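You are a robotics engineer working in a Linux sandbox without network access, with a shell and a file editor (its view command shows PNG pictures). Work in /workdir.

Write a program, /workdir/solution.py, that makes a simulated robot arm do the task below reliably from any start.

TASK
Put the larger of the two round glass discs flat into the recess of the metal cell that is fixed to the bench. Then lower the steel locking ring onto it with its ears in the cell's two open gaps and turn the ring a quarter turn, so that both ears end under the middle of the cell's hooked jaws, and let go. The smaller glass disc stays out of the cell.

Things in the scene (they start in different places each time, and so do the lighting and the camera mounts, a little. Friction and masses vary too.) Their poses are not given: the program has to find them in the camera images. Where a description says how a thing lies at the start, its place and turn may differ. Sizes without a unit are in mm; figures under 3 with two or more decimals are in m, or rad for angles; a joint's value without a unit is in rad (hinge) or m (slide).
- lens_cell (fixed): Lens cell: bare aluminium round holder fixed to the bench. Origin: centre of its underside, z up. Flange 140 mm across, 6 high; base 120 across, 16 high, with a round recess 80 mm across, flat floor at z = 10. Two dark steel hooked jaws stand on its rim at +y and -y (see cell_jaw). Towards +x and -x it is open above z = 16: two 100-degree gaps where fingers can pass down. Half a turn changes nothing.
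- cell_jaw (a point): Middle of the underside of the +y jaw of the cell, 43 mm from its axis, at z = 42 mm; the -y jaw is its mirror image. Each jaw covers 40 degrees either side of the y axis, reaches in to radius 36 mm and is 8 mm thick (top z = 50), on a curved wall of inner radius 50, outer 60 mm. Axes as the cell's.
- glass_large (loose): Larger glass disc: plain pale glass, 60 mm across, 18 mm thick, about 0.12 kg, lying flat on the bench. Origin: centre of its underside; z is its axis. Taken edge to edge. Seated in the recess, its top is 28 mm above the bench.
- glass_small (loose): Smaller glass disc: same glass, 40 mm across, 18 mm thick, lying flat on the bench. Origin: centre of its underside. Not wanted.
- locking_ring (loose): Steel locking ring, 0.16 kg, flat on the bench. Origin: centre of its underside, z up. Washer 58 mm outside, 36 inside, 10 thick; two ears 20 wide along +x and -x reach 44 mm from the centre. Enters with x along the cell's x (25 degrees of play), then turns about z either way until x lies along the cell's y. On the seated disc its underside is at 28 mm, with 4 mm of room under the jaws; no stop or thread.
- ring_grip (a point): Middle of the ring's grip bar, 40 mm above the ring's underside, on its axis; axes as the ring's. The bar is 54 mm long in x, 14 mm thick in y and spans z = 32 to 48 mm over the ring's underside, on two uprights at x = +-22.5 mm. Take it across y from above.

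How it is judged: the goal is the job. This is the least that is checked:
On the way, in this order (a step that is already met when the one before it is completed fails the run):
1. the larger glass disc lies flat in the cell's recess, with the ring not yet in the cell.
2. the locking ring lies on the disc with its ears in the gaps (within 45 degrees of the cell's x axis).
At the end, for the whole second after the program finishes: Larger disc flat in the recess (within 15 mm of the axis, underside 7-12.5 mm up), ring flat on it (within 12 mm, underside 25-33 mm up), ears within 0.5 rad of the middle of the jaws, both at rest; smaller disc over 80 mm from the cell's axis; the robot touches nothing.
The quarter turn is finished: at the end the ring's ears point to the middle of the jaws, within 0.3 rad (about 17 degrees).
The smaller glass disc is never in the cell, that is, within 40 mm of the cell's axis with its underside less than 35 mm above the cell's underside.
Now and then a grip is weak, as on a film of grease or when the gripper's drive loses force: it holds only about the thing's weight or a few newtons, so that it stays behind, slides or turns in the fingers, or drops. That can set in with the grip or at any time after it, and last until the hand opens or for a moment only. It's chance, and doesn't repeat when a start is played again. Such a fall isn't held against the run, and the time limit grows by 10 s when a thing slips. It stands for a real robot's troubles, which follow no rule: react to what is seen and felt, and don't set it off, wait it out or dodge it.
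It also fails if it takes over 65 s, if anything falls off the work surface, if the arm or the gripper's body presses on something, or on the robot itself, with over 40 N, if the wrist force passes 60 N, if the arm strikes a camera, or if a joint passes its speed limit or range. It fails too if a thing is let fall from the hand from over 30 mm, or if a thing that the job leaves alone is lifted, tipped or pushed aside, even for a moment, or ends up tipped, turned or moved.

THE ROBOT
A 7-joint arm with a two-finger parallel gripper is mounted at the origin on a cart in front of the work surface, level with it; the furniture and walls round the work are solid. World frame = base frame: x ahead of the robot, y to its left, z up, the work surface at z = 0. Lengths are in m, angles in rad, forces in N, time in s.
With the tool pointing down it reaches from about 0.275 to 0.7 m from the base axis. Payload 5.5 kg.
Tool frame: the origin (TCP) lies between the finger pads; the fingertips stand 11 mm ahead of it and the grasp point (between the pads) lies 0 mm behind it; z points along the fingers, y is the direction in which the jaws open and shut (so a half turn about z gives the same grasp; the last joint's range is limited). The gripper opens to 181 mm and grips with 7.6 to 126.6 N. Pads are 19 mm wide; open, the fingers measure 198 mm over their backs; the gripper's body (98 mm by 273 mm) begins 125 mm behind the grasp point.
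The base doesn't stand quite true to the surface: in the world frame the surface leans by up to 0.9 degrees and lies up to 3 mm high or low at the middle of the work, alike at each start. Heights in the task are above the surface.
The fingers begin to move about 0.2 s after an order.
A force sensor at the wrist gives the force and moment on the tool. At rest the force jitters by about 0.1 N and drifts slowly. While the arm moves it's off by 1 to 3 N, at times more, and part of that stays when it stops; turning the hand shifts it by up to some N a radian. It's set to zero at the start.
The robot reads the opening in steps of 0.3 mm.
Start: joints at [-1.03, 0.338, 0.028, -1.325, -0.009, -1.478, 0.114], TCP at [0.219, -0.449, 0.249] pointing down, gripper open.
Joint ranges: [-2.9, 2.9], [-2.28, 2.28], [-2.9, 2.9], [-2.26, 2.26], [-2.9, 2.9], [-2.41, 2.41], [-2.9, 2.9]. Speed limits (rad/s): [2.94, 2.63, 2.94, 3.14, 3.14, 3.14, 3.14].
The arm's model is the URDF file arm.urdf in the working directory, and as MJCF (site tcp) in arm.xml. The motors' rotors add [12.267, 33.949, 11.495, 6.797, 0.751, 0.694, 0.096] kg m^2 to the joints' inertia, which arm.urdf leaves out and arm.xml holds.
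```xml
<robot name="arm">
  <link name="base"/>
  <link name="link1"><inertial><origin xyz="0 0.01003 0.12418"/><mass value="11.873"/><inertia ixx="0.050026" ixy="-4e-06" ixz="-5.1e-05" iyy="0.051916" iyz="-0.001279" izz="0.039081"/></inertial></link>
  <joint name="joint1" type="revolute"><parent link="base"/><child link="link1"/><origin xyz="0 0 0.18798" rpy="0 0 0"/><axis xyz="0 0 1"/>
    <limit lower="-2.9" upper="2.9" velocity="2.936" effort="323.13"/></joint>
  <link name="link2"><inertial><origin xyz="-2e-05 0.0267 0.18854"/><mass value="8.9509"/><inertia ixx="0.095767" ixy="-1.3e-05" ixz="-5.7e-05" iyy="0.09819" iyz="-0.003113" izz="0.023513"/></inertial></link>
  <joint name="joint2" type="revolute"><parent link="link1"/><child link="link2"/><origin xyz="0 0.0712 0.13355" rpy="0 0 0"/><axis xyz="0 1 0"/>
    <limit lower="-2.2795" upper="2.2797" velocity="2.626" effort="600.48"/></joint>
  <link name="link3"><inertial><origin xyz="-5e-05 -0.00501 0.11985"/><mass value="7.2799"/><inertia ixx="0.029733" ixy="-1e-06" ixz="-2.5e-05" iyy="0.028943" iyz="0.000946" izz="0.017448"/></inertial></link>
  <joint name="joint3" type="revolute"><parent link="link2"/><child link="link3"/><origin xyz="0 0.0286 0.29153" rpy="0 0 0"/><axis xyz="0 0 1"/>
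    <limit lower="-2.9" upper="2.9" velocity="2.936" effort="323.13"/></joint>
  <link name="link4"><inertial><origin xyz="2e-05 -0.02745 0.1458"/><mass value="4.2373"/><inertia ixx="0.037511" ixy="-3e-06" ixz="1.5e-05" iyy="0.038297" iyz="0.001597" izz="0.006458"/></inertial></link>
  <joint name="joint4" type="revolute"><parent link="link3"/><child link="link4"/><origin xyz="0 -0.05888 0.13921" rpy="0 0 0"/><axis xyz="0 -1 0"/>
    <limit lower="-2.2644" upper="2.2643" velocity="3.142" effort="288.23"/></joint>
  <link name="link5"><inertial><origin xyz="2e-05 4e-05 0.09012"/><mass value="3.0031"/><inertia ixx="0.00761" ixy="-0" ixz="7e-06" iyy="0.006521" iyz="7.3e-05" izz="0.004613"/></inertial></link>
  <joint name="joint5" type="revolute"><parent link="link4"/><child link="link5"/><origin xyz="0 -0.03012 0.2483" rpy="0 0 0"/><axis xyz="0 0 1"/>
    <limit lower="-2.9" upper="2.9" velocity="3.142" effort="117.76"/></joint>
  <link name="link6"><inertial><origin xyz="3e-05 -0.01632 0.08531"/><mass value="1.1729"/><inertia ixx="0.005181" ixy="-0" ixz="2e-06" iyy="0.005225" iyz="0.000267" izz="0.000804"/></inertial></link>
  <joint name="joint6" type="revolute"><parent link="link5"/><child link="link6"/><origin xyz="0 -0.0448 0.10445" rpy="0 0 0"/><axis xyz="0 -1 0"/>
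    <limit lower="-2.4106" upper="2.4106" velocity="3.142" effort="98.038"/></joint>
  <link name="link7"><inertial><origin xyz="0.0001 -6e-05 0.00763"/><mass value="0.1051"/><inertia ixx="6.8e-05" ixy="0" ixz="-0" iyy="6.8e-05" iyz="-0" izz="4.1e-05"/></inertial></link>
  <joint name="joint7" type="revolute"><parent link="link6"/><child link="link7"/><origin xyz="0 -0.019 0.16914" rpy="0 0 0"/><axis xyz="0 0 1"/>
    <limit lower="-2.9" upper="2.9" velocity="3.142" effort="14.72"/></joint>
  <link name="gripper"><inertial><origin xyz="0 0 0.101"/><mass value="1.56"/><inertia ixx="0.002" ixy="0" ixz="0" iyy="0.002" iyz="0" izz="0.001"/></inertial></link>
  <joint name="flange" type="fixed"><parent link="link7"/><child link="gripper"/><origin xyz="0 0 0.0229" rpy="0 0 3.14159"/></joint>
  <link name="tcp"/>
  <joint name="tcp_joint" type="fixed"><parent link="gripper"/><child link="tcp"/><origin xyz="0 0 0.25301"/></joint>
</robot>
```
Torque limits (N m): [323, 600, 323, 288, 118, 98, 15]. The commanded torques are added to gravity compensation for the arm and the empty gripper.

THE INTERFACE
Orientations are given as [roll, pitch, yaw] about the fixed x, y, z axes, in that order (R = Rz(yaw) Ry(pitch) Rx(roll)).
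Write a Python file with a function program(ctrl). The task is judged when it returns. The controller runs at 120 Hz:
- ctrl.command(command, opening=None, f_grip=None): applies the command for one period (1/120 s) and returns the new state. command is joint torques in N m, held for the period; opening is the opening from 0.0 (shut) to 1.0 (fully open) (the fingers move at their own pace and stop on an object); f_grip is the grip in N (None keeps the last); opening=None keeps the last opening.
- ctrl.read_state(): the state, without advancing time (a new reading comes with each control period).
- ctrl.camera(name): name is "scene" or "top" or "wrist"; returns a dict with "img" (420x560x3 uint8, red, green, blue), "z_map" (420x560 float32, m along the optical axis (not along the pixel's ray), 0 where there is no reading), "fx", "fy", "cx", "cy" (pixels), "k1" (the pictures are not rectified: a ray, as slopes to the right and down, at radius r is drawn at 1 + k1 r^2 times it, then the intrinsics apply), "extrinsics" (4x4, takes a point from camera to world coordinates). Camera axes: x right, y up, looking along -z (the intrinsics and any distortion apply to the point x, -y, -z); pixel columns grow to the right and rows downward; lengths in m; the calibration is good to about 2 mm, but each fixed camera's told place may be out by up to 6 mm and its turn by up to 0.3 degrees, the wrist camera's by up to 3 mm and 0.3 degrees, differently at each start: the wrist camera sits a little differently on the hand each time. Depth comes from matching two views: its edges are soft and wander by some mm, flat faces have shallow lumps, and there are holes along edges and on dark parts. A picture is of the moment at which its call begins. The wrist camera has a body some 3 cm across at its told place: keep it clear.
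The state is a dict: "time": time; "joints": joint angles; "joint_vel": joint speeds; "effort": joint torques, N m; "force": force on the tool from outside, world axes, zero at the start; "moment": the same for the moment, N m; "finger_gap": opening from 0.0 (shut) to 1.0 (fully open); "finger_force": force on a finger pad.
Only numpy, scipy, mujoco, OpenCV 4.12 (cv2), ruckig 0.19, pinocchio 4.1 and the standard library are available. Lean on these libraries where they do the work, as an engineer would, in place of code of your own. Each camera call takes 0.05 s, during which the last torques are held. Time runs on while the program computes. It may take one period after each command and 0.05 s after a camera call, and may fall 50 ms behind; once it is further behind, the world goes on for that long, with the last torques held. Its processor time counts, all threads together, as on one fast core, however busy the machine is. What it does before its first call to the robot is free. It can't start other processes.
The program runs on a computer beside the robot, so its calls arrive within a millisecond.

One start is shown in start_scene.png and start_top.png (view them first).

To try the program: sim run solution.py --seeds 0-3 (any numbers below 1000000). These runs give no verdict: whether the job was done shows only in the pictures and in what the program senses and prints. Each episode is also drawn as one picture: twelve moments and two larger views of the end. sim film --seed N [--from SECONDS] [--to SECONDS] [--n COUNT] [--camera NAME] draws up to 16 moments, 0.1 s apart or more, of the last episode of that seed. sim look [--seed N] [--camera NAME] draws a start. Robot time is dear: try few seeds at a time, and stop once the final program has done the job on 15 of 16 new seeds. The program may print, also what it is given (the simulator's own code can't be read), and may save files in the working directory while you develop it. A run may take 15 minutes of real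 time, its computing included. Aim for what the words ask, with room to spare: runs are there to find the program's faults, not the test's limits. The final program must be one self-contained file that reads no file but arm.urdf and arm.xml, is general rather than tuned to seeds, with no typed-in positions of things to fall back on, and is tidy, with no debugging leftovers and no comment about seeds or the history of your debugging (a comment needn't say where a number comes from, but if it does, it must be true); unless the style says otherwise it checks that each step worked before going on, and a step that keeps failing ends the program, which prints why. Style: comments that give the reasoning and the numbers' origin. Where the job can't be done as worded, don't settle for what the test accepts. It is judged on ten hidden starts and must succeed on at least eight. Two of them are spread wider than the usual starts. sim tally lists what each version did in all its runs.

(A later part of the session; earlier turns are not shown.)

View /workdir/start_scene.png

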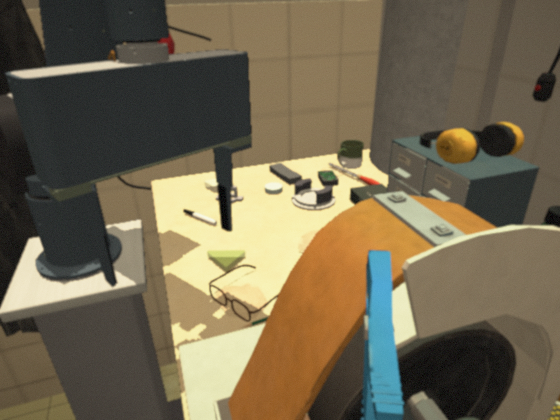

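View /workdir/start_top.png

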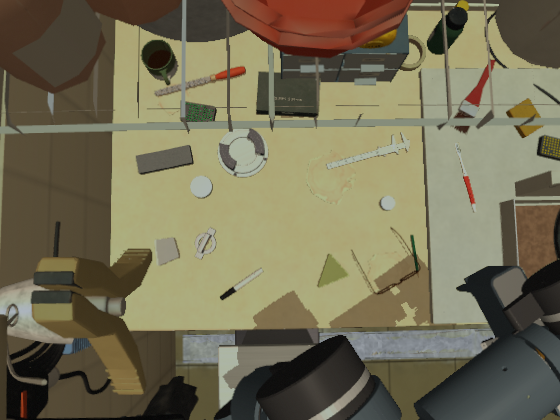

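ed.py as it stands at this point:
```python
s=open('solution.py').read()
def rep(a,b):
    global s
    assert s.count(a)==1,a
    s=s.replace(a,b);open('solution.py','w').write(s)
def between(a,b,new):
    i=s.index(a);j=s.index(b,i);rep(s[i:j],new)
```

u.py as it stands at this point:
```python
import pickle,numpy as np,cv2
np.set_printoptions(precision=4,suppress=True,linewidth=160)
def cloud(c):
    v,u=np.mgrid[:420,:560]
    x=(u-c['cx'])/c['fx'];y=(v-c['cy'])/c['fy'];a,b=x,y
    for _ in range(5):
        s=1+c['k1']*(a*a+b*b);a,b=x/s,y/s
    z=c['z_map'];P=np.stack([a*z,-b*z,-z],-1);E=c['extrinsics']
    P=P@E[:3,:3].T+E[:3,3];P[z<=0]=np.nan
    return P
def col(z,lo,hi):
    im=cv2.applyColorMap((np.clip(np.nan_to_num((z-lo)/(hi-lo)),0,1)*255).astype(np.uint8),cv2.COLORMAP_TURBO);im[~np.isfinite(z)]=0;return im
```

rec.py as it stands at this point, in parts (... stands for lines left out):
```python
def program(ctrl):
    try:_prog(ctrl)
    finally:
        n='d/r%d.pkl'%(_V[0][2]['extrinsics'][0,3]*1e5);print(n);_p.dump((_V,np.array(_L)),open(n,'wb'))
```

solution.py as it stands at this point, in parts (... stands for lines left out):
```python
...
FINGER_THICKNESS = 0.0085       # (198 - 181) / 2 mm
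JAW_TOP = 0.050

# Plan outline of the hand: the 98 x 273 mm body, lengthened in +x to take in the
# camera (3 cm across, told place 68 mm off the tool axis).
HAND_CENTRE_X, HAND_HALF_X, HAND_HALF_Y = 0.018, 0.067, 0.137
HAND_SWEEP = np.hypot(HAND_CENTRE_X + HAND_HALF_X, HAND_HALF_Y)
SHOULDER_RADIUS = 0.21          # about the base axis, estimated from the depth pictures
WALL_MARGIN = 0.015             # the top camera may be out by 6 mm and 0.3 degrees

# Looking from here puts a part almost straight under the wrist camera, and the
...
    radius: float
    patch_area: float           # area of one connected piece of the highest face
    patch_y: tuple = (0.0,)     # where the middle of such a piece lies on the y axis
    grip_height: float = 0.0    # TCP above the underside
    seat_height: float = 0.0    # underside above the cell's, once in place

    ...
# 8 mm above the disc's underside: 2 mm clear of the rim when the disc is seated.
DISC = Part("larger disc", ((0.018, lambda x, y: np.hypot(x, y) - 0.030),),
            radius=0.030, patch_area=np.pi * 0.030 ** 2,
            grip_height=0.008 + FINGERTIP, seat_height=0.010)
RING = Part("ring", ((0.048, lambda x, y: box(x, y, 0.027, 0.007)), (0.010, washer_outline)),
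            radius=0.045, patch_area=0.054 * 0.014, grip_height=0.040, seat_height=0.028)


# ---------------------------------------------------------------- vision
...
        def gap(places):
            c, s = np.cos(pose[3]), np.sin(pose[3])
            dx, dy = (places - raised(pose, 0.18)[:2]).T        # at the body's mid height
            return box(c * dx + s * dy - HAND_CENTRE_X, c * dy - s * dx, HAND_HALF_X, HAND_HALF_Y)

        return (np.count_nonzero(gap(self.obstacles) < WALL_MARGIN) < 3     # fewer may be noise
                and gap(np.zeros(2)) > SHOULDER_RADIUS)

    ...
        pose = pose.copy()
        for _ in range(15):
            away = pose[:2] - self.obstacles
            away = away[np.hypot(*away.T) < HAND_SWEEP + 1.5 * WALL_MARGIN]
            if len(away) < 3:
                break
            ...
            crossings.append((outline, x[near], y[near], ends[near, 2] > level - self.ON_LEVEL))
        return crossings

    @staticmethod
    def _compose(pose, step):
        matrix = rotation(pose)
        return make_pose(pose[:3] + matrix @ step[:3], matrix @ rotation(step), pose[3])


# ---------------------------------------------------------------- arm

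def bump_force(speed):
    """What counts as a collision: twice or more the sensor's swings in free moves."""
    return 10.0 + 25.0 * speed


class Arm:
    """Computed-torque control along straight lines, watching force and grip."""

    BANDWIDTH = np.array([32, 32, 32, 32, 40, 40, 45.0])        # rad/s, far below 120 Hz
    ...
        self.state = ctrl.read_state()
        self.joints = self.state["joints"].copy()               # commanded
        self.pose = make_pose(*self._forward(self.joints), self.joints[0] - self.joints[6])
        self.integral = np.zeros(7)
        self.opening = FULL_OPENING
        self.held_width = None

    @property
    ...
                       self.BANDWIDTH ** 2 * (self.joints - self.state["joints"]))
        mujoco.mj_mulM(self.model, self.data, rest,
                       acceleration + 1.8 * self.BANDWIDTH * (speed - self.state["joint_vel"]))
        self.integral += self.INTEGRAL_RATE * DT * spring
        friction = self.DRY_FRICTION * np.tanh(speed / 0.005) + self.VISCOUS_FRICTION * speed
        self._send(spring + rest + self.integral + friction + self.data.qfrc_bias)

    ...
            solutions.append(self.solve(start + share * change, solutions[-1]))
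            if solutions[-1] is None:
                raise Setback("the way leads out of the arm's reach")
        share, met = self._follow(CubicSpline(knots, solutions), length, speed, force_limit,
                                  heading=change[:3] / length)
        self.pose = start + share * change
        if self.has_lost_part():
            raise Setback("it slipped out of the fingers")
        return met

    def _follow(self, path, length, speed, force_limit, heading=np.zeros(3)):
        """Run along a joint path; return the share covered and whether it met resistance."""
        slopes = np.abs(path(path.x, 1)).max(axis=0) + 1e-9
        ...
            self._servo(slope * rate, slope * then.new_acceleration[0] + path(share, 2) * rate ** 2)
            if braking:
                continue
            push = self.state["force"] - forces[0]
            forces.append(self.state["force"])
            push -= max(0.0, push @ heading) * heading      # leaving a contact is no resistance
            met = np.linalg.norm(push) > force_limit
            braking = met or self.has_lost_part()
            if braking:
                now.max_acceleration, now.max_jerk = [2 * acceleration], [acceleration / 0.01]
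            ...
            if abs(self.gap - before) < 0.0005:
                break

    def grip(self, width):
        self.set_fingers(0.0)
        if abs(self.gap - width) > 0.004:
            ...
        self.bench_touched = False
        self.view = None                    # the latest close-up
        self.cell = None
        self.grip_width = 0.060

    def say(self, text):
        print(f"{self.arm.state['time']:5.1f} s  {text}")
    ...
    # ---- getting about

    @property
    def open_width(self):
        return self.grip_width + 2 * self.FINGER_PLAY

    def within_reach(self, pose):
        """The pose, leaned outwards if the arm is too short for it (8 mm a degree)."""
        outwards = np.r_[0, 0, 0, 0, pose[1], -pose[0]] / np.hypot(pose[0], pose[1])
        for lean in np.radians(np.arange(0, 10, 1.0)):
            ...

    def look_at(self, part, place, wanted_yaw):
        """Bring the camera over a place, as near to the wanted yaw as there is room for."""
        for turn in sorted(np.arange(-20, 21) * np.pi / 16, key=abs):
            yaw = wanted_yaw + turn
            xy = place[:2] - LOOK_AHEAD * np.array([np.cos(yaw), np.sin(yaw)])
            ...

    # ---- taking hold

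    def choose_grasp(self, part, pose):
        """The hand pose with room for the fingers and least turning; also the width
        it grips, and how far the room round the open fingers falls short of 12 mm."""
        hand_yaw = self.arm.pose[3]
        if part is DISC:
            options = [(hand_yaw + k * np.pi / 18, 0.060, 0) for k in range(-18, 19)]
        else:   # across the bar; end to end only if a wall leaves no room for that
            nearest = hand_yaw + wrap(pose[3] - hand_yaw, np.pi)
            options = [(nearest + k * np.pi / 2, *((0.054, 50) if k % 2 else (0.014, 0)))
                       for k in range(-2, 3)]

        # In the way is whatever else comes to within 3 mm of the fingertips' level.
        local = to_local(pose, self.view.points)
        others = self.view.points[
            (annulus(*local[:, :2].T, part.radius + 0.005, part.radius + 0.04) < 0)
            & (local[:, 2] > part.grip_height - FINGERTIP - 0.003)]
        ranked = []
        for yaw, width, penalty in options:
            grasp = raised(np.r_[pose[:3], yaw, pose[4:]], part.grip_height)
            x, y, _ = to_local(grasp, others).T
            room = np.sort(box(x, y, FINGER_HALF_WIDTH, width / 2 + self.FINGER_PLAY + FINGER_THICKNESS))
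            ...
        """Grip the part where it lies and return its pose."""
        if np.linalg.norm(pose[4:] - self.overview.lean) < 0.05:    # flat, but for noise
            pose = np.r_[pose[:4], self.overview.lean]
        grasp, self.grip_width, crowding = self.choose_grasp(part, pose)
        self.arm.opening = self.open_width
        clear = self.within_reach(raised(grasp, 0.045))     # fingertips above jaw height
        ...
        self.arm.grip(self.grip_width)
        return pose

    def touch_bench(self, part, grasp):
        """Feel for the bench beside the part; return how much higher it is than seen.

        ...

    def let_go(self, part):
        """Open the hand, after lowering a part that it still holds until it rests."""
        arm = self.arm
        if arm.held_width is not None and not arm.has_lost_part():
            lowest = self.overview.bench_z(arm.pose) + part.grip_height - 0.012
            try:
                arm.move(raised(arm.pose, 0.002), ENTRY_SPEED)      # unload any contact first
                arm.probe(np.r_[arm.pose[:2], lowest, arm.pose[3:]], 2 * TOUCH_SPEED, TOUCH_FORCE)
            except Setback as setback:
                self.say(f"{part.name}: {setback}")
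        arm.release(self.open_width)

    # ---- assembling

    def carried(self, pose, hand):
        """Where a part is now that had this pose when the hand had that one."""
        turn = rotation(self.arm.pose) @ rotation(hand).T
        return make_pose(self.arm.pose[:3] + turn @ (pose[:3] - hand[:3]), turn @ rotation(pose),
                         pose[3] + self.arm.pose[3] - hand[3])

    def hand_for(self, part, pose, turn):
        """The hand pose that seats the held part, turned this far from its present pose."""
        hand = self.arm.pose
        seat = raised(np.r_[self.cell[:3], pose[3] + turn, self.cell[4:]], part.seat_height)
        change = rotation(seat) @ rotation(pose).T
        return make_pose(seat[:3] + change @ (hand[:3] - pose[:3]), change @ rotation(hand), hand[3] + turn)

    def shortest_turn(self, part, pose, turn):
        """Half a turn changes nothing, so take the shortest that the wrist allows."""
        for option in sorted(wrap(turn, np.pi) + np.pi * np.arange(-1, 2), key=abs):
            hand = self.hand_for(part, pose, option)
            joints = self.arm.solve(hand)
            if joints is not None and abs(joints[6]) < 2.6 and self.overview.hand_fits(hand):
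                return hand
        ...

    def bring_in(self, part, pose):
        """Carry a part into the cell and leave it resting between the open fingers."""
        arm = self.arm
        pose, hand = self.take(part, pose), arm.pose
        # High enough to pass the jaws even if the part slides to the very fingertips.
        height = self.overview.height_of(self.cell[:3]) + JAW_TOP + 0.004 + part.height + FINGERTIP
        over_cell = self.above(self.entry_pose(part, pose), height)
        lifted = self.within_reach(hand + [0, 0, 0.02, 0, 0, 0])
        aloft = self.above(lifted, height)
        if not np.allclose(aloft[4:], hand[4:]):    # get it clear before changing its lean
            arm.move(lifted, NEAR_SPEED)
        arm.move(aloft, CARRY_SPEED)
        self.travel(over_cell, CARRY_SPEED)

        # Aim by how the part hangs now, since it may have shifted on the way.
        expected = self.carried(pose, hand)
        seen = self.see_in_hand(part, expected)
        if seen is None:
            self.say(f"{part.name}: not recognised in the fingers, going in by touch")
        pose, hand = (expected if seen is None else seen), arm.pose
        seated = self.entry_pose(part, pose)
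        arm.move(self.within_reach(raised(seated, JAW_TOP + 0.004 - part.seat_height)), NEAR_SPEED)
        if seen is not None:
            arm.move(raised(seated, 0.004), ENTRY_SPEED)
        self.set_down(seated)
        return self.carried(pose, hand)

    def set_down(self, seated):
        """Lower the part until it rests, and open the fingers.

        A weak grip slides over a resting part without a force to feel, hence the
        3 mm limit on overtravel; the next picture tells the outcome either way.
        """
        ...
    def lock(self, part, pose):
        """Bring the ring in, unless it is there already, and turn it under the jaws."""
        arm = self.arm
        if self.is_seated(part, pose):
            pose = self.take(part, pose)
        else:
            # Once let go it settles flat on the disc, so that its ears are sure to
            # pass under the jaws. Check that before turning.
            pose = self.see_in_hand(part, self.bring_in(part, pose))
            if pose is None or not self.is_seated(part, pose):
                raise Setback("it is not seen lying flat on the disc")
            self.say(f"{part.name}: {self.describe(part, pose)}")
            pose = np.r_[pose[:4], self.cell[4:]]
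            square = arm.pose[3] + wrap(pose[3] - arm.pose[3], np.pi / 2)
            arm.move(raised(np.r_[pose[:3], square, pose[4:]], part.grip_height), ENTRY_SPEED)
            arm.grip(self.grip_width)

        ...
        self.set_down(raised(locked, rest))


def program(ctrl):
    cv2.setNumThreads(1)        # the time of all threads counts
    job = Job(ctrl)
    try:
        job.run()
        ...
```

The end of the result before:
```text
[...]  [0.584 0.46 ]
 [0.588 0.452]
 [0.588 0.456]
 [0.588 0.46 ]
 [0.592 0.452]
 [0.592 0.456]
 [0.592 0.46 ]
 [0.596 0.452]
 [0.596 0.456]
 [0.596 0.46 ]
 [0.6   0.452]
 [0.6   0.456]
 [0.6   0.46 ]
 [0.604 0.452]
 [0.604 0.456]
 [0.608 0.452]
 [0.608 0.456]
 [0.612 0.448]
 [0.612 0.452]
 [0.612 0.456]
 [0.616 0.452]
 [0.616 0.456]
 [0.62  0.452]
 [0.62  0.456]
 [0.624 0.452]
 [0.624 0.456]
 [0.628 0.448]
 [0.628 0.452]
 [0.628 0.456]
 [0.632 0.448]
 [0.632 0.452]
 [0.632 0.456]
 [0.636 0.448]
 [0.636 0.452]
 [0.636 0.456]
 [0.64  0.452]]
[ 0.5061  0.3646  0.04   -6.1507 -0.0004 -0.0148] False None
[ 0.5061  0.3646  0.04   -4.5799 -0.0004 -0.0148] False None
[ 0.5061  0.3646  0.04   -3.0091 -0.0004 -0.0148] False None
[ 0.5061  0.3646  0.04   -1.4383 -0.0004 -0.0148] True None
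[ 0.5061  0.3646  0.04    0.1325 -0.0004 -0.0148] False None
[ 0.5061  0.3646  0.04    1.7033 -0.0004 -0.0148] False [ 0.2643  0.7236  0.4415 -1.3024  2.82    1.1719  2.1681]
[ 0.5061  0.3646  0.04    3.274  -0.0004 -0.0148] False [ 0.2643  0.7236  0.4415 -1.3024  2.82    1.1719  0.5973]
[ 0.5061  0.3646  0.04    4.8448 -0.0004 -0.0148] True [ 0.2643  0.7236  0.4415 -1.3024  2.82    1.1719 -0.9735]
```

```bash
cd /workdir; python - <<'E'
from ed import *
# guard
rep('''        share, met = self._follow(CubicSpline(knots, solutions), length, speed, force_limit,
                                  heading=change[:3] / length)
''','''        # Rising out of a contact changes the force too; that is over within 0.7 mm.
        unwatched = 0.0007 / length if change[2] > 0.9 * length else 0.0
        share, met = self._follow(CubicSpline(knots, solutions), length, speed, force_limit, unwatched)
''')
rep("force_limit, heading=np.zeros(3)):","force_limit, unwatched=0.0):")
between('''            push = self.state["force"]''',"            braking = met or",'''            if share < unwatched:
                forces.clear()
            forces.append(self.state["force"])
            met = np.linalg.norm(forces[-1] - forces[0]) > force_limit
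''')
rep('''        self.integral += self.INTEGRAL_RATE * DT * spring
''','''        # Soon after a move the integral fades, or it would wind up against friction
        # and creep into whatever the hand touches.
        self.still_for = 0.0 if speed.any() else self.still_for + DT
        self.integral += self.INTEGRAL_RATE * DT * (spring if self.still_for < 0.15 else -2 * self.integral)
''')
rep("        self.integral = np.zeros(7)\n","        self.integral = np.zeros(7)\n        self.still_for = 0.0\n")
# hand outline
between("# Plan outline of the hand","SHOULDER_RADIUS",'''# Plan outline of the hand: the 98 x 273 mm body, and the camera (3 cm across, told
# place 68 mm along x and 9 mm to one side).
BODY_HALF = (0.049, 0.137)
CAMERA_X, CAMERA_HALF = 0.068, (0.018, 0.027)
HAND_SWEEP = np.hypot(*BODY_HALF)
''')
rep("WALL_MARGIN = 0.015 ","WALL_MARGIN = 0.012 ")
rep("HAND_SWEEP + 1.5 * WALL_MARGIN","HAND_SWEEP + 2 * WALL_MARGIN")
rep('''            return box(c * dx + s * dy - HAND_CENTRE_X, c * dy - s * dx, HAND_HALF_X, HAND_HALF_Y)
''','''            x, y = c * dx + s * dy, c * dy - s * dx
            return np.minimum(box(x, y, *BODY_HALF), box(x - CAMERA_X, y, *CAMERA_HALF))
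''')
# grips
rep("    grip_height: float = 0.0 ","    grip_width: float = 0.0\n    grip_height: float = 0.0 ")
rep("            grip_height=0.008 + FINGERTIP","            grip_width=0.060, grip_height=0.008 + FINGERTIP")
rep("patch_area=0.054 * 0.014, grip_height","patch_area=0.054 * 0.014,\n            grip_width=0.014, grip_height")
between("    def grip(self, width):","\n\n# ------",'''    def grip(self, least, most):
        """Close on a part that should leave a gap between these two widths."""
        self.set_fingers(0.0)
        if not least - 0.003 < self.gap < most + 0.004:
            raise Setback(f"the fingers closed to {self.gap * 1e3:.0f} mm, which is not its width")
        self.held_width = least

    def release(self, opening):
        self.held_width = None
        self.set_fingers(opening)
''')
rep("        self.grip_width = 0.060\n","        self.open_width = DISC.grip_width + 2 * self.FINGER_PLAY\n")
rep('''    @property
    def open_width(self):
        return self.grip_width + 2 * self.FINGER_PLAY

''','')
between("        if part is DISC:\n            options","\n        # In the way",'''        yaws = pose[3] + np.radians(np.arange(-360, 720, 5))
        yaws = yaws[np.abs(yaws - hand_yaw) < 2 * np.pi]
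''')
rep('''        for yaw, width, penalty in options:
''','''        for yaw in yaws:
            width, penalty = (part.grip_width, 0) if part is DISC else self.bar_grip(yaw - pose[3])
''')
rep('''    def choose_grasp(''','''    @staticmethod
    def bar_grip(skew):
        """Width to open for, and how unwelcome it is, to take the ring's bar at a skew.

        Square across the bar is the proper grip, but beside a wall the hand's body may
        leave no room for it. Up to about 55 degrees off, the edges of the 19 mm pads
        meet the bar's sides and turn it square as they close. Beyond that the pads
        hold it by its ends. Near the border between the two is worst.
        """
        skew = abs(np.degrees(wrap(skew, np.pi)))
        if skew < 1:
            return RING.grip_width, 0
        return np.hypot(0.054, 0.014), (10 + skew if skew < 48 else 150 - skew)

    def choose_grasp(''')
between("        grasp, self.grip_width, crowding =","    def touch_bench",'''        arm = self.arm
        grasp, width, crowding = self.choose_grasp(part, pose)
        self.open_width = width + 2 * self.FINGER_PLAY
        if np.linalg.norm(grasp[:3] - arm.pose[:3]) < 0.02 and abs(grasp[3] - arm.pose[3]) < 0.2:
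            arm.move(grasp, ENTRY_SPEED)    # the open fingers are round it already
        else:
            self.approach(grasp, tight=crowding > 0.009)
        if not self.bench_touched:
            pose = raised(pose, self.touch_bench(part, grasp))
        arm.grip(part.grip_width, width)
        if width > part.grip_width:         # a skew grip may have turned it
            pose = self.see_in_hand(part, np.r_[pose[:3], grasp[3] if arm.gap < 0.02 else pose[3], pose[4:]])
            if pose is None:
                raise Setback("it is not seen between the fingers")
        return pose

    def approach(self, grasp, tight):
        """Come down round a part; where room is tight, slowly enough to stop on a touch."""
        arm = self.arm
        clear = self.within_reach(raised(grasp, 0.045))     # fingertips above jaw height
        hover = self.above(clear, LOOK_HEIGHT)
        arm.move(self.above(arm.pose, LOOK_HEIGHT), CARRY_SPEED)
        arm.opening = self.open_width
        self.travel(hover, FREE_SPEED)
        arm.set_fingers(self.open_width)
        if tight or not np.allclose(hover[4:], grasp[4:]):
            arm.move(clear, NEAR_SPEED)
        arm.move(grasp, 2 * TOUCH_SPEED if tight else NEAR_SPEED)

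''')
between("        if self.is_seated(part, pose):\n            pose = self.take","            # Once let go","        if not self.is_seated(part, pose):\n")
between("            pose = np.r_[pose[:4], self.cell[4:]]","\n\ndef program",'''        pose = self.take(part, pose)

        # Turn it 1.5 mm off the glass, of the 4 mm there are, so as not to scratch it.
        centred = self.hand_for(part, pose, 0.0)
        locked = self.shortest_turn(part, pose, self.turn_left(pose))
        rest, lift = to_local(centred, arm.pose[:3])[2], 0.0015
        arm.move(raised(arm.pose, lift), 2 * TOUCH_SPEED)
        arm.move(raised(centred, rest + lift), 2 * TOUCH_SPEED)
        arm.move(raised(locked, rest + lift), ENTRY_SPEED)
        self.set_down(raised(locked, rest))
''')
rep("raised(arm.pose, 0.002), ENTRY_SPEED)      # unload","raised(arm.pose, 0.001), TOUCH_SPEED)      # unload")
rep("np.arange(-20, 21) * np.pi / 16","np.arange(-31, 32) * np.pi / 16")
E
cat >> rec.py <<'E'
_J=[]
_wrap(Arm,'_servo',lambda s,a,r:_J.append(np.r_[s.state['time'],a[0] if a else np.zeros(7),s.integral,s.joints-s.state['joints']]))
E
sed -i 's/_p.dump((_V,np.array(_L))/_p.dump((_V,np.array(_L),np.array(_J))/' rec.py
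cat solution.py rec.py > dbg.py; sim run dbg.py --seeds 8-9
```

```text
seed 8: ran (32.57 s, 0.62 s of it while the program computed)
  peaks (forces smoothed over 0.04 s; joint_speed as a share of its limit): {'wrist_N': 16.25, 'joint_speed': 0.65}
  printed:
          fit cell [ 0.5951  0.0154  0.0027 -2.8542  0.0007 -0.017 ] 0.96
          fit cell [ 0.5959  0.0154  0.0027 -2.859   0.0006 -0.009 ] 0.966
      6.5 s  cell at x 0.595, y 0.016
          fit larger disc [ 0.5312 -0.1374  0.0021 -1.9601  0.0017 -0.0076] 0.999
          probe 11.1 True short by mm [-0.1 -0.   7.3]
          cam err [-0.1072  0.4504  2.71  ] [ 0.0131  0.0007 -0.0076]
          fit larger disc [ 0.5961  0.0158  0.064  -0.8494  0.0045 -0.0132] 0.998
          probe 15.7 True short by mm [-0.   0.   2.6]
          fit larger disc [ 0.5946  0.0159  0.01    2.9216 -0.0052 -0.0102] 0.971
     17.4 s  larger disc: 0.9 mm from the cell's axis, 10.0 mm up, leaning 0.4 deg
          fit ring [ 0.4313  0.0603 -0.0022 -2.8998 -0.0026 -0.0042] 0.992
          fit ring [ 0.5956  0.0155  0.073  -2.8437  0.0005 -0.0117] 0.993
          probe 25.7 True short by mm [-0.  -0.   2.9]
          fit ring [ 0.595   0.0154  0.0277 -2.8754 -0.0011 -0.0119] 0.961
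     26.3 s  ring: 0.4 mm from the cell's axis, 27.7 mm up, leaning 0.1 deg, ears 88.9 deg from mid-jaw
          probe 29.6 True short by mm [-0.  -0.   2.8]
          fit ring [ 0.595   0.0161  0.0279  1.8583  0.0007 -0.0186] 0.97
     31.2 s  ring: 0.5 mm from the cell's axis, 27.9 mm up, leaning 0.3 deg, ears 0.1 deg from mid-jaw
     31.2 s  done: the disc is seated and the ring is locked
    d/r34692.pkl
seed 9: ran (39.32 s, 0.65 s of it while the program computed)
  peaks (forces smoothed over 0.04 s; joint_speed as a share of its limit): {'wrist_N': 19.87, 'joint_speed': 0.65}
  printed:
          fit cell [ 0.6683 -0.1342  0.0015 -2.8615  0.0039 -0.0139] 0.955
          fit cell [ 0.6659 -0.1362  0.0014 -2.8556 -0.0033 -0.0092] 0.975
      6.8 s  cell at x 0.668, y -0.136
          fit larger disc [ 0.4746  0.0033 -0.0013 -1.0871 -0.0014 -0.0075] 1.0
          probe 11.8 True short by mm [-0.1  0.   9.7]
          cam err [ 1.525  -1.0349  0.31  ] [ 0.0149 -0.0004 -0.0117]
          fit larger disc [ 0.6671 -0.1355  0.0657  0.0212 -0.0045 -0.0125] 0.997
          probe 16.6 True short by mm [-0.1 -0.   3.5]
          fit larger disc [ 0.6676 -0.1361  0.0111 -2.1065 -0.0049 -0.0123] 0.971
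     18.4 s  larger disc: 0.1 mm from the cell's axis, 10.0 mm up, leaning 0.3 deg
          fit ring [ 0.5051  0.3632 -0.0017 -3.011  -0.0021 -0.0152] 0.992
          fit ring [ 0.5051  0.3629 -0.0014 -3.0139  0.0036 -0.0116] 0.991
          fit ring [ 0.6672 -0.1357  0.0743 -2.8541  0.0057 -0.0077] 0.999
          probe 30.0 True short by mm [-0.1  0.   3.6]
          fit ring [ 0.6671 -0.136   0.0293 -2.852   0.0052 -0.0091] 0.968
     30.7 s  ring: 0.3 mm from the cell's axis, 28.2 mm up, leaning 0.5 deg, ears 89.6 deg from mid-jaw
          probe 36.3 False short by mm [0. 0. 0.]
          fit ring [ 0.667  -0.1358  0.0293  1.8582 -0.0103 -0.0078] 0.972
     37.9 s  ring: 0.4 mm from the cell's axis, 28.1 mm up, leaning 0.7 deg, ears 0.2 deg from mid-jaw
     37.9 s  done: the disc is seated and the ring is locked
    d/r34558.pkl
seed 8 drawn, picture: /workdir/pics/film_15_8.png
seed 9 drawn, picture: /workdir/pics/film_15_9.png
2 run
```

View /workdir/pics/film_15_9.png

```bash
cd /workdir; python -c "
from u import *
for f in ('34692','34558'):
  V,L,J=pickle.load(open('d/r%s.pkl'%f,'rb'))
  for j in range(7):
    v=J[:,1+j];print(j,[round(float(np.median((np.sign(v)*J[:,8+j])[k])),1) if (k:=(abs(v)>a)&(abs(v)<b)).any() else None for a,b in ((.005,.02),(.02,.1),(.1,.4),(.4,3))],abs(J[:,15+j]).max().round(4))
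print(L[(L[:,0]>33)&(L[:,0]<36.5)][::20][:,[0,3,7,8,17]])
"; sed -n '/^class Job/,$p' solution.py
```

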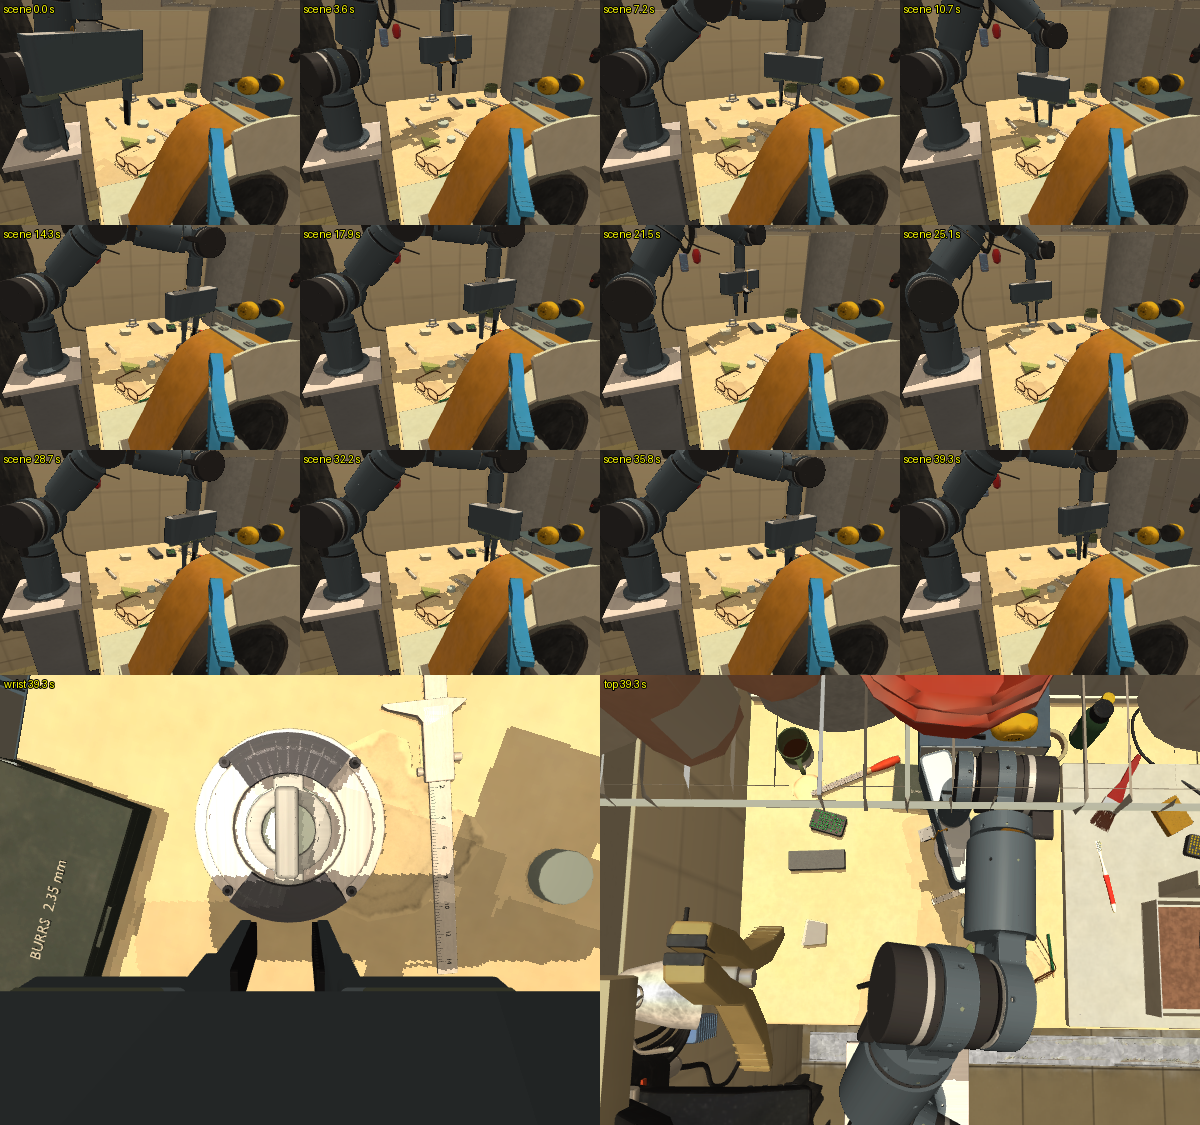

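```text
0 [2.3, 1.8, 1.9, 3.0] 0.0109
1 [6.3, 4.9, 4.9, 6.3] 0.0054
2 [5.4, 5.5, 5.7, 8.8] 0.0147
3 [3.5, 3.6, 4.0, 4.5] 0.0068
4 [0.9, 0.2, 1.8, 2.0] 0.0088
5 [0.7, 0.7, 0.8, 1.6] 0.0091
6 [0.1, 0.1, 0.1, 0.1] 0.017
0 [1.5, 1.7, 2.2, 2.8] 0.0095
1 [4.7, 5.0, 5.4, 7.2] 0.0065
2 [5.3, 5.4, 5.9, 8.7] 0.0108
3 [3.8, 3.5, 3.8, 4.7] 0.0114
4 [0.9, 0.2, 1.8, 2.0] 0.0088
5 [0.7, 0.7, 0.8, 1.5] 0.0091
6 [0.1, 0.1, 0.1, 0.1] 0.017
[[33.0083 -0.0092  0.03    0.      0.0695]
 [33.175  -0.1491  0.0212  0.      0.0695]
 [33.3417 -0.8981  0.0139 24.9982  0.0694]
 [33.5083 -0.8071  0.0139  6.3036  0.0701]
 [33.675  -1.2662  0.0139  6.26    0.0705]
 [33.8417  0.2461  0.0139  6.2612  0.071 ]
 [34.0083 -0.0448  0.0139  6.2573  0.071 ]
 [34.175  -0.519   0.0139  6.2524  0.071 ]
 [34.3417  0.372   0.0139  6.2531  0.0709]
 [34.5083 -0.0221  0.0139  6.2526  0.0708]
 [34.675   1.1357  0.0139  6.2525  0.0708]
 [34.8417  0.106   0.0139  6.2525  0.0708]
 [35.0083 -0.0378  0.0139  6.2527  0.0708]
 [35.175   0.3481  0.0139  6.2581  0.0708]
 [35.3417  0.0111  0.0139  6.2601  0.0708]
 [35.5083  0.4905  0.0139  6.2599  0.0706]
 [35.675   0.583   0.0139  6.2598  0.0699]
 [35.8417  0.3211  0.0139  6.2598  0.0687]
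 [36.0083  0.281   0.0139  6.2596  0.0676]
 [36.175   0.397   0.0139  6.2599  0.0666]
 [36.3417 -0.1843  0.0139  6.2599  0.0665]]
class Job:
    FINGER_PLAY = 0.008         # on each side of a part, as the fingers pass it

    def __init__(self, ctrl):
        self.arm = Arm(ctrl)
        self.overview = Overview(*self.arm.picture("top"))
        self.camera_error = np.zeros(3)     # of wrist measurements, in the hand frame
        self.bench_touched = False
        self.view = None                    # the latest close-up
        self.cell = None
        self.open_width = DISC.grip_width + 2 * self.FINGER_PLAY

    def say(self, text):
        print(f"{self.arm.state['time']:5.1f} s  {text}")

    def run(self):
        self.arm.opening = self.open_width
        self.arm.flip_wrist()
        self.measure_cell()
        self.achieve(DISC, self.bring_in, self.is_seated)
        self.achieve(RING, self.lock, self.is_locked)

    def achieve(self, part, action, is_done):
        """Act on a part, let go and look, until it is seen where it belongs."""
        pose = self.find(part)
        for _ in range(ATTEMPTS):
            try:
                action(part, pose)
            except Setback as setback:
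                self.say(f"{part.name}: {setback}")
            self.let_go(part)
            pose = self.find(part, last_seen=self.arm.pose[:2])
            self.say(f"{part.name}: {self.describe(part, pose)}")
            if is_done(part, pose):
                return
        raise Failure(f"the {part.name} is not in place after {ATTEMPTS} attempts")

    # ---- judging

    def is_seated(self, part, pose):
        """The recess leaves the disc 10 mm of play. A disc with an edge up on the
        6 mm rim would be over 3 mm high and lean by over 0.1 rad."""
        x, y, z = to_local(self.cell, pose[:3])
        return (np.hypot(x, y) < 0.012 and abs(z - part.seat_height) < 0.003
                and np.linalg.norm(pose[4:] - self.cell[4:]) < 0.06)

    def is_locked(self, part, pose):
        """Seated, with room to spare on the task's 12 mm and 0.3 rad."""
        return (self.is_seated(part, pose) and np.linalg.norm(pose[:2] - self.cell[:2]) < 0.008
                and abs(self.turn_left(pose)) < 0.12)

    def turn_left(self, ring):
        return wrap(self.cell[3] + np.pi / 2 - ring[3], np.pi)

    def describe(self, part, pose):
        x, y, z = to_local(self.cell, pose[:3]) * 1e3
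        text = (f"{np.hypot(x, y):.1f} mm from the cell's axis, {z:.1f} mm up, "
                f"leaning {np.degrees(np.linalg.norm(pose[4:] - self.cell[4:])):.1f} deg")
        if part is RING:
            text += f", ears {abs(np.degrees(self.turn_left(pose))):.1f} deg from mid-jaw"
        return text

    # ---- getting about

    def within_reach(self, pose):
        """The pose, leaned outwards if the arm is too short for it (8 mm a degree)."""
        outwards = np.r_[0, 0, 0, 0, pose[1], -pose[0]] / np.hypot(pose[0], pose[1])
        for lean in np.radians(np.arange(0, 10, 1.0)):
            if self.arm.solve(pose + lean * outwards) is not None:
                return pose + lean * outwards
        raise Setback("the place is out of the arm's reach")

    def is_possible(self, pose):
        return self.overview.hand_fits(pose) and self.arm.solve(pose) is not None

    def above(self, pose, height):
        """The upright pose over this one, at least this high over the bench."""
        z = max(pose[2], self.overview.bench_z(pose) + height)
        return self.within_reach(np.r_[pose[:2], z, pose[3], self.overview.lean])

    def travel(self, goal, speed):
        """Go straight, or do the turning away from a wall that the hand would sweep."""
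        start = self.arm.pose
        if not all(map(self.overview.hand_fits, np.linspace(start, goal, 20)[1:-1])):
            for pose in (start, goal):
                self.arm.move(self.within_reach(self.overview.turning_place(pose)), speed)
        self.arm.move(goal, speed)

    # ---- looking

    def close_up(self):
        self.view = CloseUp(*self.arm.picture("wrist"), self.arm.gap, self.camera_error, self.overview)
        return self.view

    def look_at(self, part, place, wanted_yaw):
        """Bring the camera over a place, as near to the wanted yaw as there is room for."""
        for turn in sorted(np.arange(-31, 32) * np.pi / 16, key=abs):
            yaw = wanted_yaw + turn
            xy = place[:2] - LOOK_AHEAD * np.array([np.cos(yaw), np.sin(yaw)])
            pose = np.r_[xy, self.overview.bench_z(xy) + LOOK_HEIGHT, yaw, self.overview.lean]
            if self.is_possible(pose):
                self.arm.move(self.above(self.arm.pose, LOOK_HEIGHT), CARRY_SPEED)
                self.travel(pose, FREE_SPEED)
                return self.close_up().find(part)
        return None

    def places_to_look(self, part, last_seen):
        if last_seen is None:
            yield from self.overview.likely_places(part)
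        else:
            yield last_seen
            # The hand hides what lies behind it, where a fallen part may have gone.
            yield last_seen - 0.1 * rotation(self.arm.pose)[:2, 0]
            yield from Overview(*self.arm.picture("top")).likely_places(part, count=2)
        yield from self.overview.search_places()

    def find(self, part, last_seen=None):
        for place in self.places_to_look(part, last_seen):
            pose = self.look_at(part, place, self.arm.pose[3])
            # The camera's error is only known for a part straight under it.
            if pose is not None and np.linalg.norm(pose[:2] - place) > 0.035:
                pose = self.look_at(part, pose, self.arm.pose[3])
            if pose is not None:
                return pose
        raise Failure(f"the {part.name} is nowhere to be seen lying right way up")

    def measure_cell(self):
        """Find the cell, and with it the wrist camera's sideways error.

        That error can be as large as the 5 mm between the ring's ears and the cell's
        wall. It turns with the hand and the cell does not, so two views tell them apart.
        """
        first, first_hand = self.find(CELL), self.arm.pose
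        second = self.look_at(CELL, first, first_hand[3] + np.copysign(2.0, self.arm.joints[6]))
        if second is None or abs(wrap(self.arm.pose[3] - first_hand[3], 2 * np.pi)) < 0.7:
            raise Failure("the cell could not be seen from a second side")
        axes = rotation(first_hand)[:2, :2]
        self.camera_error[:2] = np.linalg.solve(axes - rotation(self.arm.pose)[:2, :2],
                                                first[:2] - second[:2])
        self.cell = np.r_[first[:2] - axes @ self.camera_error[:2], (first[2] + second[2]) / 2,
                          first[3] + wrap(second[3] - first[3], np.pi) / 2, self.overview.lean]
        self.say(f"cell at x {self.cell[0]:.3f}, y {self.cell[1]:.3f}")

    def see_in_hand(self, part, expected):
        """The pose of the part between the fingers, even if it has slid down; or None."""
        pose = self.close_up().find(part, [raised(expected, -slid) for slid in (0, 0.007, 0.014)])
        return pose if pose is not None and np.linalg.norm(pose[:3] - expected[:3]) < 0.04 else None

    # ---- taking hold

    @staticmethod
    def bar_grip(skew):
        """Width to open for, and how unwelcome it is, to take the ring's bar at a skew.

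        Square across the bar is the proper grip, but beside a wall the hand's body may
        leave no room for it. Up to about 55 degrees off, the edges of the 19 mm pads
        meet the bar's sides and turn it square as they close. Beyond that the pads
        hold it by its ends. Near the border between the two is worst.
        """
        skew = abs(np.degrees(wrap(skew, np.pi)))
        if skew < 1:
            return RING.grip_width, 0
        return np.hypot(0.054, 0.014), (10 + skew if skew < 48 else 150 - skew)

    def choose_grasp(self, part, pose):
        """The hand pose with room for the fingers and least turning; also the width
        it grips, and how far the room round the open fingers falls short of 12 mm."""
        hand_yaw = self.arm.pose[3]
        yaws = pose[3] + np.radians(np.arange(-360, 720, 5))
        yaws = yaws[np.abs(yaws - hand_yaw) < 2 * np.pi]

        # In the way is whatever else comes to within 3 mm of the fingertips' level.
        local = to_local(pose, self.view.points)
        others = self.view.points[
            (annulus(*local[:, :2].T, part.radius + 0.005, part.radius + 0.04) < 0)
            & (local[:, 2] > part.grip_height - FINGERTIP - 0.003)]
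        ranked = []
        for yaw in yaws:
            width, penalty = (part.grip_width, 0) if part is DISC else self.bar_grip(yaw - pose[3])
            grasp = raised(np.r_[pose[:3], yaw, pose[4:]], part.grip_height)
            x, y, _ = to_local(grasp, others).T
            room = np.sort(box(x, y, FINGER_HALF_WIDTH, width / 2 + self.FINGER_PLAY + FINGER_THICKNESS))
            # The nearest few points may be noise. Each mm short costs as much as half a radian.
            crowding = max(0.0, 0.012 - room[5]) if len(room) > 5 else 0.0
            ranked.append((penalty + 500 * crowding + abs(yaw - hand_yaw), grasp, width, crowding))
        for _, grasp, width, crowding in sorted(ranked, key=lambda entry: entry[0]):
            if self.is_possible(grasp):
                return grasp, width, crowding
        raise Failure(f"the hand has no way to take the {part.name} where it lies")

    def take(self, part, pose):
        """Grip the part where it lies and return its pose."""
        if np.linalg.norm(pose[4:] - self.overview.lean) < 0.05:    # flat, but for noise
            pose = np.r_[pose[:4], self.overview.lean]
        arm = self.arm
        grasp, width, crowding = self.choose_grasp(part, pose)
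        self.open_width = width + 2 * self.FINGER_PLAY
        if np.linalg.norm(grasp[:3] - arm.pose[:3]) < 0.02 and abs(grasp[3] - arm.pose[3]) < 0.2:
            arm.move(grasp, ENTRY_SPEED)    # the open fingers are round it already
        else:
            self.approach(grasp, tight=crowding > 0.009)
        if not self.bench_touched:
            pose = raised(pose, self.touch_bench(part, grasp))
        arm.grip(part.grip_width, width)
        if width > part.grip_width:         # a skew grip may have turned it
            pose = self.see_in_hand(part, np.r_[pose[:3], grasp[3] if arm.gap < 0.02 else pose[3], pose[4:]])
            if pose is None:
                raise Setback("it is not seen between the fingers")
        return pose

    def approach(self, grasp, tight):
        """Come down round a part; where room is tight, slowly enough to stop on a touch."""
        arm = self.arm
        clear = self.within_reach(raised(grasp, 0.045))     # fingertips above jaw height
        hover = self.above(clear, LOOK_HEIGHT)
        arm.move(self.above(arm.pose, LOOK_HEIGHT), CARRY_SPEED)
        arm.opening = self.open_width
        self.travel(hover, FREE_SPEED)
        arm.set_fingers(self.open_width)
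        if tight or not np.allclose(hover[4:], grasp[4:]):
            arm.move(clear, NEAR_SPEED)
        arm.move(grasp, 2 * TOUCH_SPEED if tight else NEAR_SPEED)

    def touch_bench(self, part, grasp):
        """Feel for the bench beside the part; return how much higher it is than seen.

        The grip on the disc has 2 mm to spare in height, less than the camera's error.
        """
        on_bench = raised(grasp, FINGERTIP - part.grip_height)
        self.arm.wait(0.1)
        if not self.arm.probe(raised(on_bench, -0.010), TOUCH_SPEED, TOUCH_FORCE):
            raise Setback("the bench was not felt where it was seen")
        rise = to_local(on_bench, self.arm.pose[:3])[2]
        self.camera_error[2] -= rise
        self.cell = raised(self.cell, rise)
        self.bench_touched = True
        self.arm.move(raised(grasp, rise), NEAR_SPEED)
        return rise

    def let_go(self, part):
        """Open the hand, after lowering a part that it still holds until it rests."""
        arm = self.arm
        if arm.held_width is not None and not arm.has_lost_part():
            lowest = self.overview.bench_z(arm.pose) + part.grip_height - 0.012
            try:
                arm.move(raised(arm.pose, 0.001), TOUCH_SPEED)      # unload any contact first
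                arm.probe(np.r_[arm.pose[:2], lowest, arm.pose[3:]], 2 * TOUCH_SPEED, TOUCH_FORCE)
            except Setback as setback:
                self.say(f"{part.name}: {setback}")
        arm.release(self.open_width)

    # ---- assembling

    def carried(self, pose, hand):
        """Where a part is now that had this pose when the hand had that one."""
        turn = rotation(self.arm.pose) @ rotation(hand).T
        return make_pose(self.arm.pose[:3] + turn @ (pose[:3] - hand[:3]), turn @ rotation(pose),
                         pose[3] + self.arm.pose[3] - hand[3])

    def hand_for(self, part, pose, turn):
        """The hand pose that seats the held part, turned this far from its present pose."""
        hand = self.arm.pose
        seat = raised(np.r_[self.cell[:3], pose[3] + turn, self.cell[4:]], part.seat_height)
        change = rotation(seat) @ rotation(pose).T
        return make_pose(seat[:3] + change @ (hand[:3] - pose[:3]), change @ rotation(hand), hand[3] + turn)

    def shortest_turn(self, part, pose, turn):
        """Half a turn changes nothing, so take the shortest that the wrist allows."""
        for option in sorted(wrap(turn, np.pi) + np.pi * np.arange(-1, 2), key=abs):
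            hand = self.hand_for(part, pose, option)
            joints = self.arm.solve(hand)
            if joints is not None and abs(joints[6]) < 2.6 and self.overview.hand_fits(hand):
                return hand
        raise Setback("the hand cannot reach into the cell with this grip")

    def entry_pose(self, part, pose):
        """The gaps take the ring's ears, or else the fingers that hold the disc."""
        along_gaps = pose[3] if part is RING else self.arm.pose[3] + np.pi / 2
        return self.shortest_turn(part, pose, self.cell[3] - along_gaps)

    def bring_in(self, part, pose):
        """Carry a part into the cell and leave it resting between the open fingers."""
        arm = self.arm
        pose, hand = self.take(part, pose), arm.pose
        # High enough to pass the jaws even if the part slides to the very fingertips.
        height = self.overview.height_of(self.cell[:3]) + JAW_TOP + 0.004 + part.height + FINGERTIP
        over_cell = self.above(self.entry_pose(part, pose), height)
        lifted = self.within_reach(hand + [0, 0, 0.02, 0, 0, 0])
        aloft = self.above(lifted, height)
        if not np.allclose(aloft[4:], hand[4:]):    # get it clear before changing its lean
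            arm.move(lifted, NEAR_SPEED)
        arm.move(aloft, CARRY_SPEED)
        self.travel(over_cell, CARRY_SPEED)

        # Aim by how the part hangs now, since it may have shifted on the way.
        expected = self.carried(pose, hand)
        seen = self.see_in_hand(part, expected)
        if seen is None:
            self.say(f"{part.name}: not recognised in the fingers, going in by touch")
        pose, hand = (expected if seen is None else seen), arm.pose
        seated = self.entry_pose(part, pose)
        arm.move(self.within_reach(raised(seated, JAW_TOP + 0.004 - part.seat_height)), NEAR_SPEED)
        if seen is not None:
            arm.move(raised(seated, 0.004), ENTRY_SPEED)
        self.set_down(seated)
        return self.carried(pose, hand)

    def set_down(self, seated):
        """Lower the part until it rests, and open the fingers.

        A weak grip slides over a resting part without a force to feel, hence the
        3 mm limit on overtravel; the next picture tells the outcome either way.
        """
        self.arm.wait(0.1)
        self.arm.probe(raised(seated, -0.003), TOUCH_SPEED, TOUCH_FORCE)
        self.arm.release(self.open_width)

    def lock(self, part, pose):
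        """Bring the ring in, unless it is there already, and turn it under the jaws."""
        arm = self.arm
        if not self.is_seated(part, pose):
            # Once let go it settles flat on the disc, so that its ears are sure to
            # pass under the jaws. Check that before turning.
            pose = self.see_in_hand(part, self.bring_in(part, pose))
            if pose is None or not self.is_seated(part, pose):
                raise Setback("it is not seen lying flat on the disc")
            self.say(f"{part.name}: {self.describe(part, pose)}")
        pose = self.take(part, pose)

        # Turn it 1.5 mm off the glass, of the 4 mm there are, so as not to scratch it.
        centred = self.hand_for(part, pose, 0.0)
        locked = self.shortest_turn(part, pose, self.turn_left(pose))
        rest, lift = to_local(centred, arm.pose[:3])[2], 0.0015
        arm.move(raised(arm.pose, lift), 2 * TOUCH_SPEED)
        arm.move(raised(centred, rest + lift), 2 * TOUCH_SPEED)
        arm.move(raised(locked, rest + lift), ENTRY_SPEED)
        self.set_down(raised(locked, rest))


def program(ctrl):
    cv2.setNumThreads(1)        # the time of all threads counts
    job = Job(ctrl)
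    try:
        job.run()
        job.say("done: the disc is seated and the ring is locked")
    except (Failure, Setback) as reason:
        job.say(f"giving up: {reason}")
    job.arm.wait(0.1)
    ctrl.command(np.zeros(7))   # gravity compensation and friction keep the arm still
```

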